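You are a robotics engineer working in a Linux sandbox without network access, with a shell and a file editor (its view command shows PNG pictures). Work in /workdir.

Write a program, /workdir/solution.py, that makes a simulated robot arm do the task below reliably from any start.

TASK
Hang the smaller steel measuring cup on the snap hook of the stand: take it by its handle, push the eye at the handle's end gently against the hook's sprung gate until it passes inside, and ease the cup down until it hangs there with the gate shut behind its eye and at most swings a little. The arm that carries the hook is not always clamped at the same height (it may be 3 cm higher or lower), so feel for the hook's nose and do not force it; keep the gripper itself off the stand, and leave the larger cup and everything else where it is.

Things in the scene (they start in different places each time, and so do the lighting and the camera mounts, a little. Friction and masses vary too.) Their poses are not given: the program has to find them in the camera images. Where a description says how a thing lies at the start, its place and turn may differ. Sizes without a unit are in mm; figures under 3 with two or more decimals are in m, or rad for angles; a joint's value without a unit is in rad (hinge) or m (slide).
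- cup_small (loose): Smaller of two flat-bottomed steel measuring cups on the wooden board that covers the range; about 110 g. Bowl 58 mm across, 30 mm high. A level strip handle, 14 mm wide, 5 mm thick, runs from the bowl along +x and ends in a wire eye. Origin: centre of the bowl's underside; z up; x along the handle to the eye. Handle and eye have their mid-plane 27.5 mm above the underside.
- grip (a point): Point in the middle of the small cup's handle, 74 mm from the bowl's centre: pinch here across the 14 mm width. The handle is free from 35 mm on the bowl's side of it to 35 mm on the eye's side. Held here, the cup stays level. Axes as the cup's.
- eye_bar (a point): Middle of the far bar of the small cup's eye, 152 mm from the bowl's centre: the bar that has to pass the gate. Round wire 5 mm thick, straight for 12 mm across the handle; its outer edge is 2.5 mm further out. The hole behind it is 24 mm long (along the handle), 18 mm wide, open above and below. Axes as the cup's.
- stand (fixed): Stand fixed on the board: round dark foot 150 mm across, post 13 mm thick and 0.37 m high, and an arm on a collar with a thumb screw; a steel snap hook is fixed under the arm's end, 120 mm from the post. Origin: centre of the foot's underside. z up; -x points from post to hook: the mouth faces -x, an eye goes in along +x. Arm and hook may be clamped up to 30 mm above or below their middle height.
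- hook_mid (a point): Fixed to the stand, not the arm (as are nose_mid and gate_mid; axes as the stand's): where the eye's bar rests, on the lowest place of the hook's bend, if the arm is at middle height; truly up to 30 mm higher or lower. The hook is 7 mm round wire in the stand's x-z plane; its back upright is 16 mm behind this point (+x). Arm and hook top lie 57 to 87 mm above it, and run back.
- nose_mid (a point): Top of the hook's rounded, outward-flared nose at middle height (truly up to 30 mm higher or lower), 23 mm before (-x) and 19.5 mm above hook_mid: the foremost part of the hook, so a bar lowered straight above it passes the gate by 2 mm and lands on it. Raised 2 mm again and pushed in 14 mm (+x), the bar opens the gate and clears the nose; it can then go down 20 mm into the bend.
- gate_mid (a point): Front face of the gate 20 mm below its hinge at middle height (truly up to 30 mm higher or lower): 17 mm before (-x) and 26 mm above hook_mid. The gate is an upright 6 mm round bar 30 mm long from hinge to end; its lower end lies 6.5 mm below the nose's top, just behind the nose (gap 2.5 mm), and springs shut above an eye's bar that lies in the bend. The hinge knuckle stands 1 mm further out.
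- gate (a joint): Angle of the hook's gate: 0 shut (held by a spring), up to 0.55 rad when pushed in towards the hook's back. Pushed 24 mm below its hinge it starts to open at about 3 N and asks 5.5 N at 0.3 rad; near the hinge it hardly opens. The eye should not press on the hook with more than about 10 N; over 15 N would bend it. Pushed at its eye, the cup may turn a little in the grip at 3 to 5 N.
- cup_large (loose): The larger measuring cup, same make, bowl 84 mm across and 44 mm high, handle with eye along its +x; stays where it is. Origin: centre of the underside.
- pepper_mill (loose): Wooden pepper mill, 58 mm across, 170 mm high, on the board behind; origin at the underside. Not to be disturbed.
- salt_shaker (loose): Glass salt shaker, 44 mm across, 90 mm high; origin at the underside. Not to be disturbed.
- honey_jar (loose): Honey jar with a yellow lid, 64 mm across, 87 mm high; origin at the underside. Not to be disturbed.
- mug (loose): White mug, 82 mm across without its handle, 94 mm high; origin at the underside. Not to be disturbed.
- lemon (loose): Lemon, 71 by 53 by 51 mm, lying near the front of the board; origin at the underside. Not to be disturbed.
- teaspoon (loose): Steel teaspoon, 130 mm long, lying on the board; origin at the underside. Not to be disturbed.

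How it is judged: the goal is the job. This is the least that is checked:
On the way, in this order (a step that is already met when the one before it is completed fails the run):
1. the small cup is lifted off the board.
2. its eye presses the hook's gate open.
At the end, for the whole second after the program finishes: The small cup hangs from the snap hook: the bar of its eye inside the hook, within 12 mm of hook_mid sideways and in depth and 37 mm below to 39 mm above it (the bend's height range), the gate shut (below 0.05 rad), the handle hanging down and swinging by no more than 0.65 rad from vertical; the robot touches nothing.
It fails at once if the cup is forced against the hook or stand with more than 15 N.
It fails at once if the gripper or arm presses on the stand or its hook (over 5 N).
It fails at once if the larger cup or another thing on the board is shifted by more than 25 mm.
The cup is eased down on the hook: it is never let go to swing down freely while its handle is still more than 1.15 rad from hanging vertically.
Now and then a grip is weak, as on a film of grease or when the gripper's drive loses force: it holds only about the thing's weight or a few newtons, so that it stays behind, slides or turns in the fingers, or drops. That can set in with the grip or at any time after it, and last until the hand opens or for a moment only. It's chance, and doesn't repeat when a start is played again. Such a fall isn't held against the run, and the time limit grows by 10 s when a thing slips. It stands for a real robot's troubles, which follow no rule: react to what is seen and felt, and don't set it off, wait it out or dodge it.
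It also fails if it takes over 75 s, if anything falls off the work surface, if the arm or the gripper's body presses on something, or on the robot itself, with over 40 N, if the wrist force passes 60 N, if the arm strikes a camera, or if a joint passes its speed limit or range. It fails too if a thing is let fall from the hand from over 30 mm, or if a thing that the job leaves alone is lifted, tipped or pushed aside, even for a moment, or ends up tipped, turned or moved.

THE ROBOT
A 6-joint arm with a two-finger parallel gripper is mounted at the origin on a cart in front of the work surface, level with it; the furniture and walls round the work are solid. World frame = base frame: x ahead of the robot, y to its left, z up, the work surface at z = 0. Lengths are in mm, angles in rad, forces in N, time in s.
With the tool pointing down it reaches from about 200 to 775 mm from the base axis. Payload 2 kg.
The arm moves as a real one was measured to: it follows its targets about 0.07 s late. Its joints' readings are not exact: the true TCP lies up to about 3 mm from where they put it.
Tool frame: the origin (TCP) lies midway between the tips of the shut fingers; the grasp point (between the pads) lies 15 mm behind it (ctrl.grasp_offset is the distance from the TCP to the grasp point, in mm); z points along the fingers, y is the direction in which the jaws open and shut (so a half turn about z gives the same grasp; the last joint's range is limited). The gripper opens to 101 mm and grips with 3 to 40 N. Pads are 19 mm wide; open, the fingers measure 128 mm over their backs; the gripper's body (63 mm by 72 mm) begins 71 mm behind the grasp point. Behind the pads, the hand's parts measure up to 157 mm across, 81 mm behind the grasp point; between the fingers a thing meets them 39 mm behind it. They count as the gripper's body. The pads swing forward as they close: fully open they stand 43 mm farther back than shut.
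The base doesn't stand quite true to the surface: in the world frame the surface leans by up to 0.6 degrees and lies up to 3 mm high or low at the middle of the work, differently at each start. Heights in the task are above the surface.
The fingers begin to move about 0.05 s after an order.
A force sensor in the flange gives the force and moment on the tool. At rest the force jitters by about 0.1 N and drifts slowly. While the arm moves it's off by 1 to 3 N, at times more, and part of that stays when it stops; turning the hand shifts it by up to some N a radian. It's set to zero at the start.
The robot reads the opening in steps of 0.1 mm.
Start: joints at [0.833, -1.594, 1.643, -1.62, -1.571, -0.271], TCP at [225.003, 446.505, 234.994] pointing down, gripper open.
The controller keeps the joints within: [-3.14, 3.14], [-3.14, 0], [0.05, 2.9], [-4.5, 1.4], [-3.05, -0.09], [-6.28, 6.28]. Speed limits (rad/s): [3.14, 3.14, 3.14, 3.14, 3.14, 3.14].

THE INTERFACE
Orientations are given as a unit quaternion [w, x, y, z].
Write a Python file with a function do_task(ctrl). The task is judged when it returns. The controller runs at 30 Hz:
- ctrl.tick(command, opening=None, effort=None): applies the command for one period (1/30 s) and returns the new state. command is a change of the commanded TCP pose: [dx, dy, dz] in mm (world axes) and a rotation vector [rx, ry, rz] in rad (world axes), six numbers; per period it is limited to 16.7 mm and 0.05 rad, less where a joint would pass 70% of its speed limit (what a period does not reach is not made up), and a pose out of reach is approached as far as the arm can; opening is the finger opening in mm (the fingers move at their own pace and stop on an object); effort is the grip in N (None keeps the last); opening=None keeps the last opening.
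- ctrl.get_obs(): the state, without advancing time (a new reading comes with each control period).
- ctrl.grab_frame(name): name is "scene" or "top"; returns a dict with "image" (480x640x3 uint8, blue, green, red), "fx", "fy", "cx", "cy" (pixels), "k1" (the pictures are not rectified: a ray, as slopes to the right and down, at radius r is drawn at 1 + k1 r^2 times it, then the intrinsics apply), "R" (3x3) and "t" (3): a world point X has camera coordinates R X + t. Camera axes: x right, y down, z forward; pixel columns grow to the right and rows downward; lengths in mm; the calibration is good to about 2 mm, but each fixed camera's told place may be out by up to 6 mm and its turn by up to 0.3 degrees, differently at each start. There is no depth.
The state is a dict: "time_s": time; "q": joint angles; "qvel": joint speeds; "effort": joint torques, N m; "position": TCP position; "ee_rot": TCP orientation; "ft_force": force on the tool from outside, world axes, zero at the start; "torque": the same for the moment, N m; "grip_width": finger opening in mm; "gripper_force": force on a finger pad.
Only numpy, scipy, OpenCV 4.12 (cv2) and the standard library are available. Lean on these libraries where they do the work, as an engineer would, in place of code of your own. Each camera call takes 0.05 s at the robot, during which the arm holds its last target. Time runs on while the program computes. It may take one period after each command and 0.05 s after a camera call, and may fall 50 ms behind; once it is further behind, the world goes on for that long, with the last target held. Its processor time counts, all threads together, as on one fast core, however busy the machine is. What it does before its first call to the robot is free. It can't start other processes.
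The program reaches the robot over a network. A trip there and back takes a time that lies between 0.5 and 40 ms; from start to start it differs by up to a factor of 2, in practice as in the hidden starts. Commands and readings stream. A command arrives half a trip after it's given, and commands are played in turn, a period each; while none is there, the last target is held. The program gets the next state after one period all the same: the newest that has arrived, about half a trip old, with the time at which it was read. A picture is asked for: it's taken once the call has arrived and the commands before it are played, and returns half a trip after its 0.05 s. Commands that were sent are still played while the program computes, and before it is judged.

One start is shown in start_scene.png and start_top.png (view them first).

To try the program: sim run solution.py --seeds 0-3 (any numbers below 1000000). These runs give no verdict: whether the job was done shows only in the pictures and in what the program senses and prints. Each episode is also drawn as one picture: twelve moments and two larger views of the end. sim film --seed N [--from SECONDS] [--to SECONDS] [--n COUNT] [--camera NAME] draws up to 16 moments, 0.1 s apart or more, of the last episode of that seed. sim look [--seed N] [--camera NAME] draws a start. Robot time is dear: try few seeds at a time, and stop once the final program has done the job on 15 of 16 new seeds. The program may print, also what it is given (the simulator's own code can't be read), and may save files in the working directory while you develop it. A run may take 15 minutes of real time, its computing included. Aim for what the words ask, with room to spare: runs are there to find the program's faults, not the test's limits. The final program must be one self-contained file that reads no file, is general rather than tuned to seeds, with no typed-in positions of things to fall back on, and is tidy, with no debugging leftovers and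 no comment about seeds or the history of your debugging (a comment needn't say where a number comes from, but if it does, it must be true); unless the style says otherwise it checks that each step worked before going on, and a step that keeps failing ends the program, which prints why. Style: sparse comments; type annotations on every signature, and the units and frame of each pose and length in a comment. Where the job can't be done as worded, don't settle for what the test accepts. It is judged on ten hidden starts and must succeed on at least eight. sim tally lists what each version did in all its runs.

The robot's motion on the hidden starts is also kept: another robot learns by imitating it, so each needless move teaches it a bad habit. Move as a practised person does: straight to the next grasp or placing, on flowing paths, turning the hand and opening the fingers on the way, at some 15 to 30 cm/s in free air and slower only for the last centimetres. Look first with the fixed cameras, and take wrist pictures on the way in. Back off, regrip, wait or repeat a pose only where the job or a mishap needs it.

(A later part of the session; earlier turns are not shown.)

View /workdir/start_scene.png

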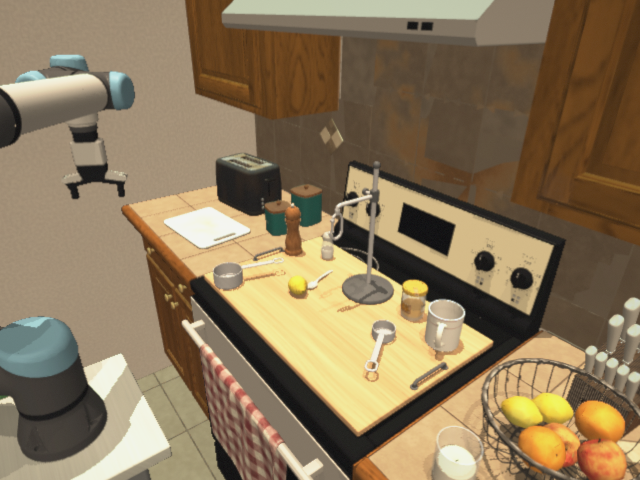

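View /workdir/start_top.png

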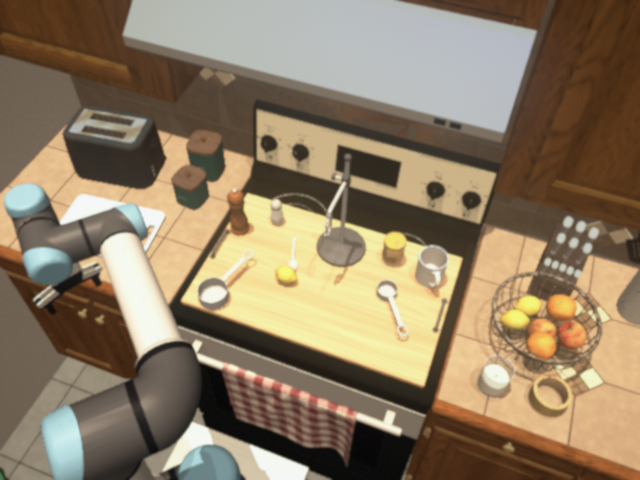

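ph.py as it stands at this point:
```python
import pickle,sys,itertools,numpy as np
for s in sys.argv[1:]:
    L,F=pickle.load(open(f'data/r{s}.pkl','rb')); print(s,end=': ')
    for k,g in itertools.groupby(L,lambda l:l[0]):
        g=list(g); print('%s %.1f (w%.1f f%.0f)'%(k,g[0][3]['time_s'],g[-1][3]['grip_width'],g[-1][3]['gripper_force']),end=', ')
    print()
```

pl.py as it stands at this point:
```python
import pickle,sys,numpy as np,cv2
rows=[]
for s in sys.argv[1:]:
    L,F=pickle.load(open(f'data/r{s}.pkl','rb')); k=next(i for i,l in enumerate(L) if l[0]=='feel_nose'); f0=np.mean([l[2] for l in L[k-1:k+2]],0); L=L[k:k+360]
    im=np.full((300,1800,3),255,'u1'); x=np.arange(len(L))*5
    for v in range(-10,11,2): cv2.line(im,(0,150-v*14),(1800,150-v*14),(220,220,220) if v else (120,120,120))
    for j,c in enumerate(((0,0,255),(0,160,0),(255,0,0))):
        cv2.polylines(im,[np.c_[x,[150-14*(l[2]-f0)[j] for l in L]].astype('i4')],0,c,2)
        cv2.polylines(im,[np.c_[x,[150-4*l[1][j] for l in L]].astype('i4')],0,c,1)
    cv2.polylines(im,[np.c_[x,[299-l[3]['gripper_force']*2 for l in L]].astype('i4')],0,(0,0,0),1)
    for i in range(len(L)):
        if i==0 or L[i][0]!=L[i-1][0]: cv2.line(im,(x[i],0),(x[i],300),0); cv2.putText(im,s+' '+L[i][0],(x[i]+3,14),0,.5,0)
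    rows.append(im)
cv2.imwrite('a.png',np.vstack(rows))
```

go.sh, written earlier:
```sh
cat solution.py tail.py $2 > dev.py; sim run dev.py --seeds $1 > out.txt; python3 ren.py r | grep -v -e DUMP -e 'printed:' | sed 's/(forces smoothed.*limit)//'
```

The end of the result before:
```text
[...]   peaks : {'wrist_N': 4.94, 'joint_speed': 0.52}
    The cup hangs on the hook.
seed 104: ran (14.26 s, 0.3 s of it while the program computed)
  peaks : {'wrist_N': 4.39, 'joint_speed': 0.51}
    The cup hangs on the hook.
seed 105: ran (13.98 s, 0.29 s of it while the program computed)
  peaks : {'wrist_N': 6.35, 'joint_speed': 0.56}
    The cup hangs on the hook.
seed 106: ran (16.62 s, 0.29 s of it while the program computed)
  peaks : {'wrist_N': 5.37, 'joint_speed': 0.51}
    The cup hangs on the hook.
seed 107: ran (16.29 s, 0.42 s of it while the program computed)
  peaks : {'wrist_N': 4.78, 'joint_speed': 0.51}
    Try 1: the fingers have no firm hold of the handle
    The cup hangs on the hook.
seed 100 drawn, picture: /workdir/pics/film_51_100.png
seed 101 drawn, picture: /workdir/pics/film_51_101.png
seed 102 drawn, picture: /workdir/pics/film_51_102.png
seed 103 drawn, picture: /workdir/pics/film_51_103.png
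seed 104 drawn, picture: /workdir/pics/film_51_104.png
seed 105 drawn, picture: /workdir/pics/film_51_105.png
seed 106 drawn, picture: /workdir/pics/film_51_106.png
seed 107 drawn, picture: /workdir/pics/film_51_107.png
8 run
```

```bash
cd /workdir; sim run solution.py --seeds 108-115 | sed 's/(forces smoothed.*limit)//' | grep -v -e printed: -e drawn; sim tally; python3 - <<'E'
import cv2,glob,numpy as np
T=[]
for s in range(100,116):
    a=cv2.imread(sorted(glob.glob(f'pics/film_*_{s}.png'))[-1])[800:1050,790:1070]; a=cv2.resize(a,None,fx=1.7,fy=1.7,interpolation=cv2.INTER_CUBIC); a=cv2.convertScaleAbs(a,alpha=1.25); cv2.putText(a,str(s),(5,22),0,.7,(0,255,255),2); T.append(a)
cv2.imwrite('a.png',np.vstack([np.hstack(T[i:i+4]) for i in range(0,16,4)]))
E
```

View /workdir/a.png

```text
seed 108: ran (14.07 s, 0.38 s of it while the program computed)
  peaks : {'wrist_N': 6.39, 'joint_speed': 0.51}
    The cup hangs on the hook.
seed 109: ran (16.27 s, 0.27 s of it while the program computed)
  peaks : {'wrist_N': 5.48, 'joint_speed': 0.53}
    The cup hangs on the hook.
seed 110: ran (14.71 s, 0.38 s of it while the program computed)
  peaks : {'wrist_N': 4.98, 'joint_speed': 0.58}
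    The cup hangs on the hook.
seed 111: ran (36.3 s, 1.66 s of it while the program computed)
  peaks : {'wrist_N': 5.24, 'joint_speed': 0.54}
    Try 1: the eye does not go into the hook
    Try 2: the cup has slipped in the fingers
    The cup hangs on the hook.
seed 112: ran (15.48 s, 0.32 s of it while the program computed)
  peaks : {'wrist_N': 5.24, 'joint_speed': 0.5}
    The cup hangs on the hook.
seed 113: ran (16.36 s, 0.33 s of it while the program computed)
  peaks : {'wrist_N': 5.78, 'joint_speed': 0.58}
    The cup hangs on the hook.
seed 114: ran (16.57 s, 0.42 s of it while the program computed)
  peaks : {'wrist_N': 7.44, 'joint_speed': 0.5}
    The cup hangs on the hook.
seed 115: ran (14.23 s, 0.27 s of it while the program computed)
  peaks : {'wrist_N': 5.36, 'joint_speed': 0.56}
    The cup hangs on the hook.
8 run
version 1, grab.py: 16 runs, on seeds 0-15; peak wrist force 0 N, highest fall 0 mm, largest shift of a thing to be left alone 2 mm
version 2, probe.py: 1 runs, on seeds 6; peak wrist force 12 N, highest fall 0 mm, largest shift of a thing to be left alone 1 mm
version 3, dev.py: 4 runs, on seeds 0-3; peak wrist force 2 N, highest fall 0 mm, largest shift of a thing to be left alone 3 mm
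version 4, dev.py: 4 runs, on seeds 0-3; peak wrist force 5 N, highest fall 1 mm, largest shift of a thing to be left alone 3 mm
version 5, dev.py: 8 runs, on seeds 4-11; peak wrist force 6 N, highest fall 0 mm, largest shift of a thing to be left alone 2 mm
version 6, dev.py: 8 runs, on seeds 4-11; peak wrist force 7 N, highest fall 102 mm, largest shift of a thing to be left alone 8 mm
version 7, dev.py: 1 runs, on seeds 1; peak wrist force 5 N, highest fall 8 mm, largest shift of a thing to be left alone 0 mm
version 8, dev.py: 1 runs, on seeds 1; peak wrist force 2 N, highest fall 10 mm, largest shift of a thing to be left alone 0 mm
version 9, solution.py as it stands: 16 runs, on seeds 100-115; peak wrist force 7 N, highest fall 1 mm, largest shift of a thing to be left alone 47 mm
```

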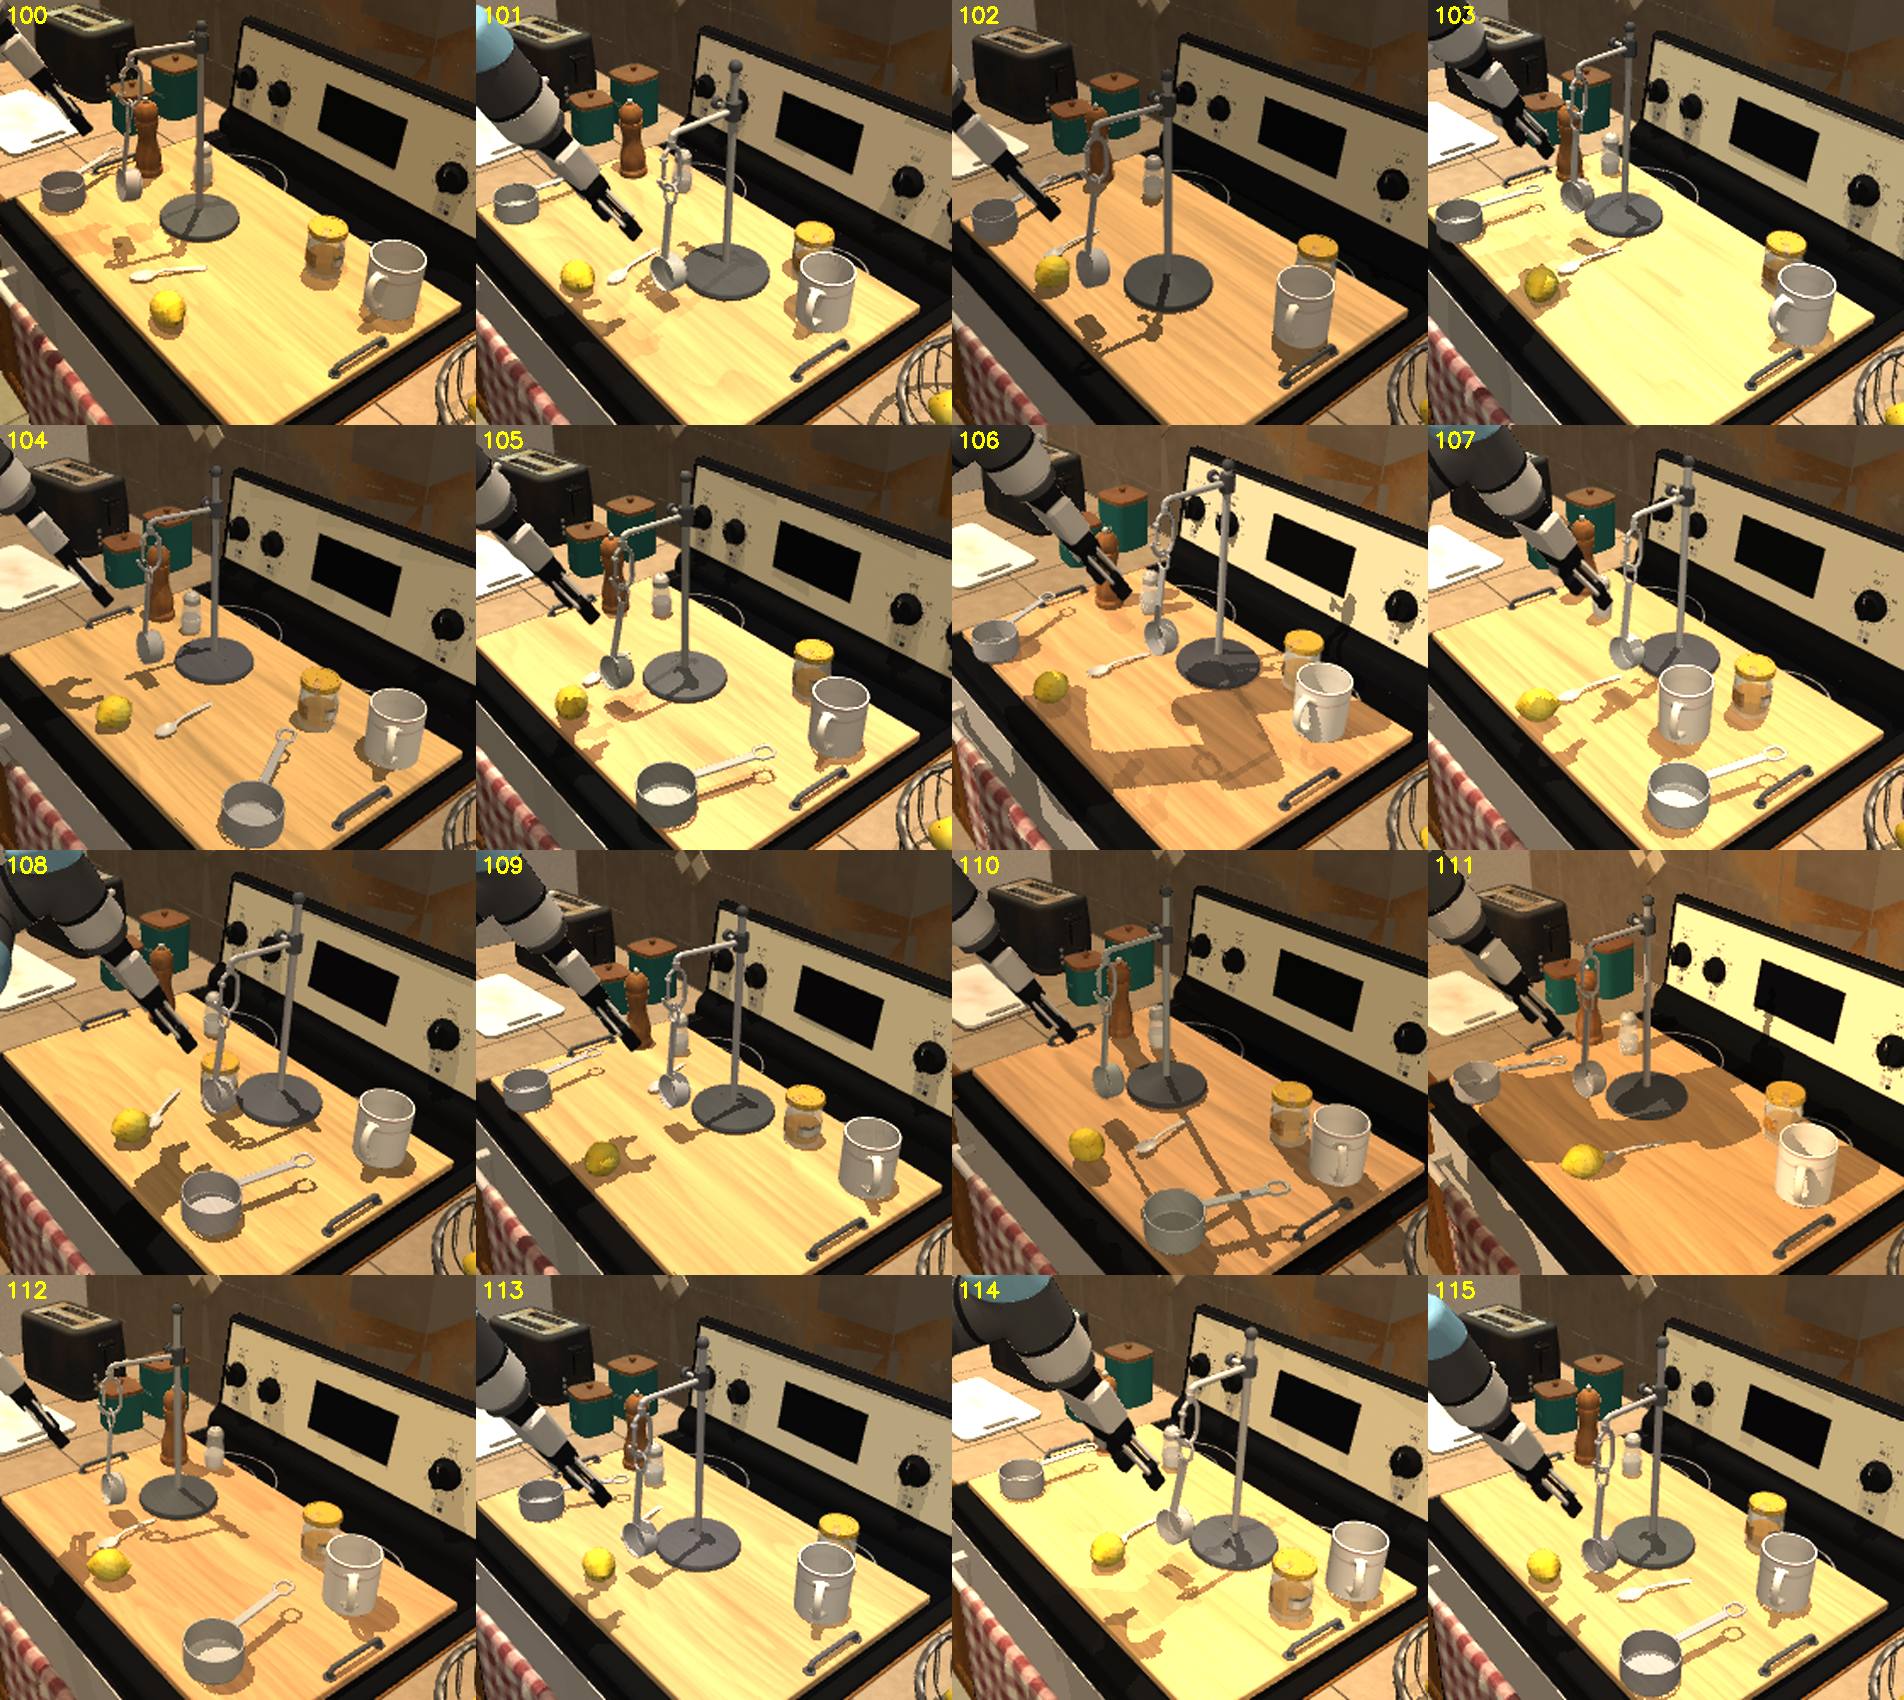

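```bash
cd /workdir; python3 - <<'E'
import cv2,glob,numpy as np
T=[]
for s in range(100,116):
    a=cv2.imread(sorted(glob.glob(f'pics/film_*_{s}.png'))[-1]); f=a[:225,:300]; l=a[450:675,900:1200]
    d=cv2.absdiff(f,l)[85:205,85:235]; d=cv2.convertScaleAbs(cv2.resize(d,None,fx=3,fy=3),alpha=3); cv2.putText(d,str(s),(5,22),0,.7,(0,255,255),2); T.append(d)
cv2.imwrite('a.png',np.vstack([np.hstack(T[i:i+4]) for i in range(0,16,4)]))
E
cp pics/film_*_111.png b.png
```

View /workdir/a.png

View /workdir/b.png

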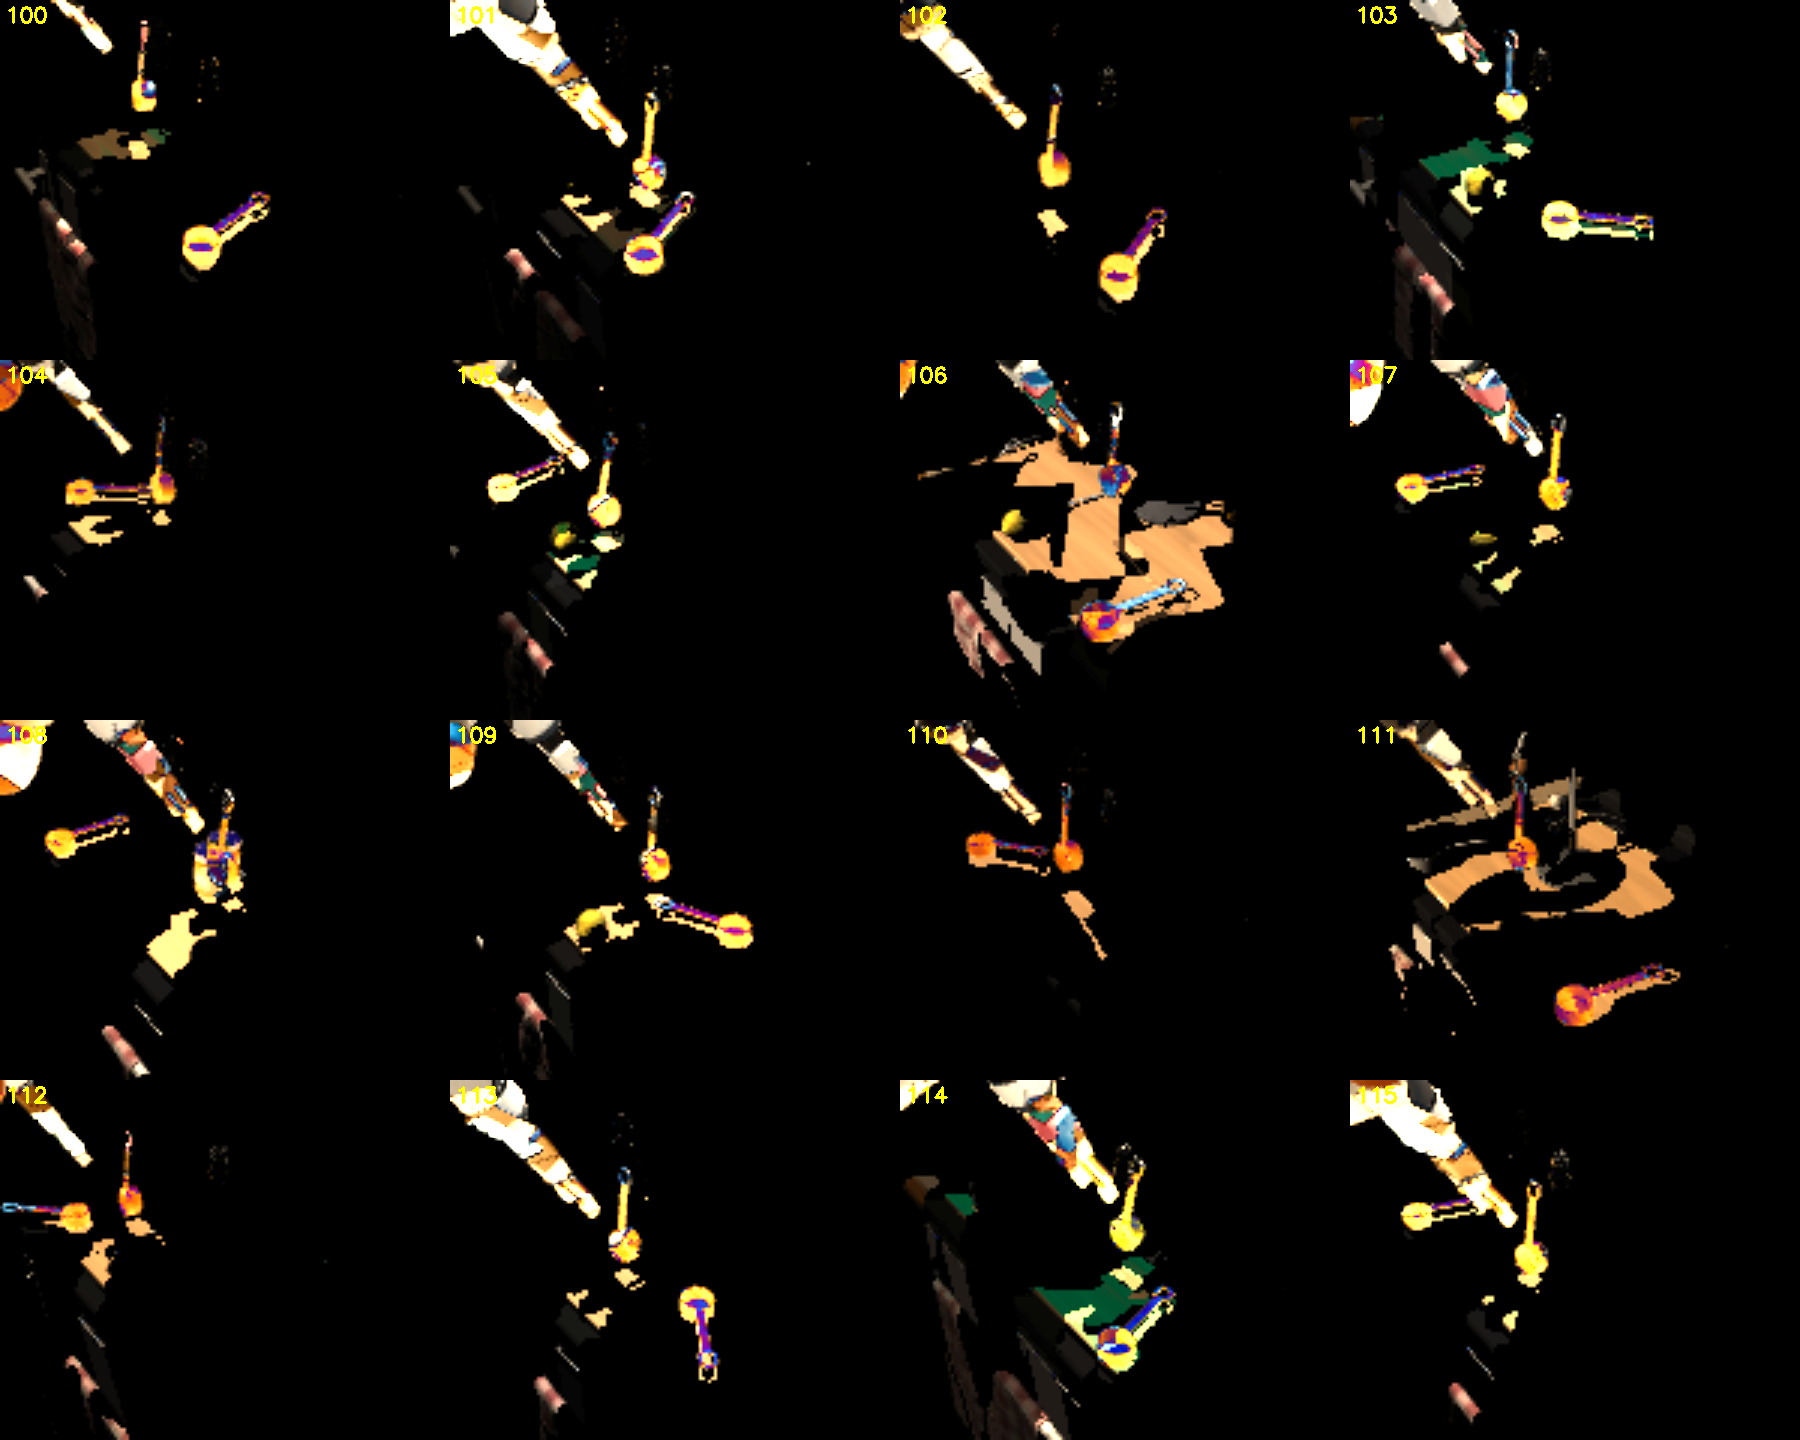

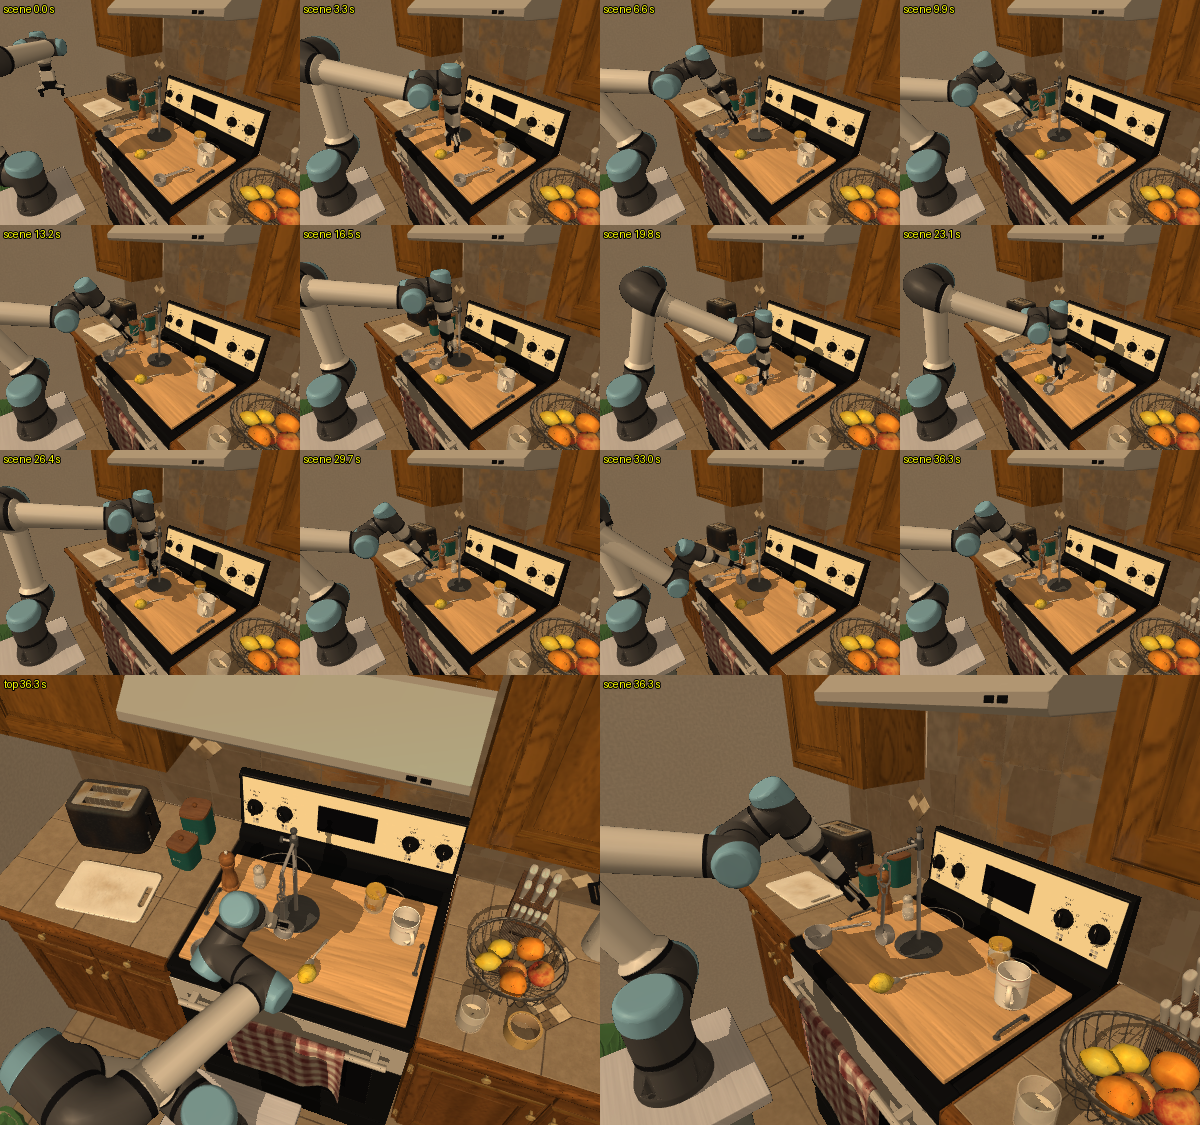

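```bash
cd /workdir; sim film --seed 108 --from 3 --to 14 --n 16; cp $(ls -t pics/part_*_108.png|head -1) c.png; cp pics/film_*_108.png b.png; sim film --seed 111 --from 7 --to 23.5 --n 16;  cp $(ls -t pics/part_*_111.png|head -1) d.png; sh go.sh 111; sh go.sh 108; python3 ph.py 111 108; python3 pl.py 111 108; cp a.png e.png; python3 - <<'E'
import cv2,numpy as np,pickle
R=[]
for f,(x,y) in (('c.png',(115,75)),('d.png',(100,70))):
    a=cv2.imread(f); t=[a[225*i+y:225*i+y+100,300*j+x:300*j+x+80] for i in range(4) for j in range(4)]
    R.append(cv2.resize(np.vstack([np.hstack(t[:8]),np.hstack(t[8:])]),None,fx=3,fy=3,interpolation=cv2.INTER_CUBIC))
L,F=pickle.load(open('data/r108.pkl','rb'))
R.append(cv2.resize(np.hstack([F[0][2]['image'][170:400,180:500],F[1][2]['image'][150:380,160:480]]),None,fx=3,fy=3,interpolation=cv2.INTER_CUBIC))
cv2.imwrite('a.png',np.vstack(R))
E
```

View /workdir/a.png

View /workdir/e.png

```text
picture: /workdir/pics/part_4_108.png
picture: /workdir/pics/part_5_111.png
seed 111: ran (16.78 s, 0.48 s of it while the program computed)
  peaks : {'wrist_N': 11.29, 'joint_speed': 0.55}
    fit_held_cup 0.80 [-0.86 -5.11  1.46 -0.  ]
    fit_held_cup 0.79 [2.52 0.18 2.42 0.04]
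    nose True -0.2 hook [580.51  43.08 272.     0.07]
    fit_held_cup 0.92 [-2.06 -0.15 -0.66 -0.01]
    fit_held_cup 0.92 [23.29 16.59  0.06  0.03]
    hanging_pitch 1.36
    hanging_pitch 1.5
    The cup hangs on the hook.
seed 111 drawn, picture: /workdir/pics/film_60_111.png
1 run

seed 108: ran (14.09 s, 0.4 s of it while the program computed)
  peaks : {'wrist_N': 6.39, 'joint_speed': 0.51}
    fit_held_cup 1.78 [ 0.51 -3.7  -1.86 -0.02]
    nose True -0.8 hook [643.53 -80.65 238.    -0.08]
    fit_held_cup 1.18 [-0.92  0.26  1.86  0.02]
    fit_held_cup 1.17 [-14.81  -2.16  -6.15   0.04]
    hanging_pitch 1.43
    hanging_pitch 1.43
    The cup hangs on the hook.
seed 108 drawn, picture: /workdir/pics/film_61_108.png
1 run

111: pick 0.4 (w12.1 f36), carry 4.7 (w12.1 f36), feel_nose 7.5 (w12.1 f36), push_in 9.0 (w12.1 f36), back_out 11.1 (w12.1 f38), ease_down 12.1 (w19.7 f13), release 14.0 (w48.0 f0), check_hanging 15.3 (w48.0 f0), 
108: pick 0.4 (w12.1 f37), carry 3.4 (w12.1 f37), feel_nose 6.0 (w12.1 f37), push_in 7.4 (w12.1 f37), ease_down 9.5 (w13.6 f8), release 11.3 (w48.0 f0), check_hanging 12.6 (w48.0 f0),
```

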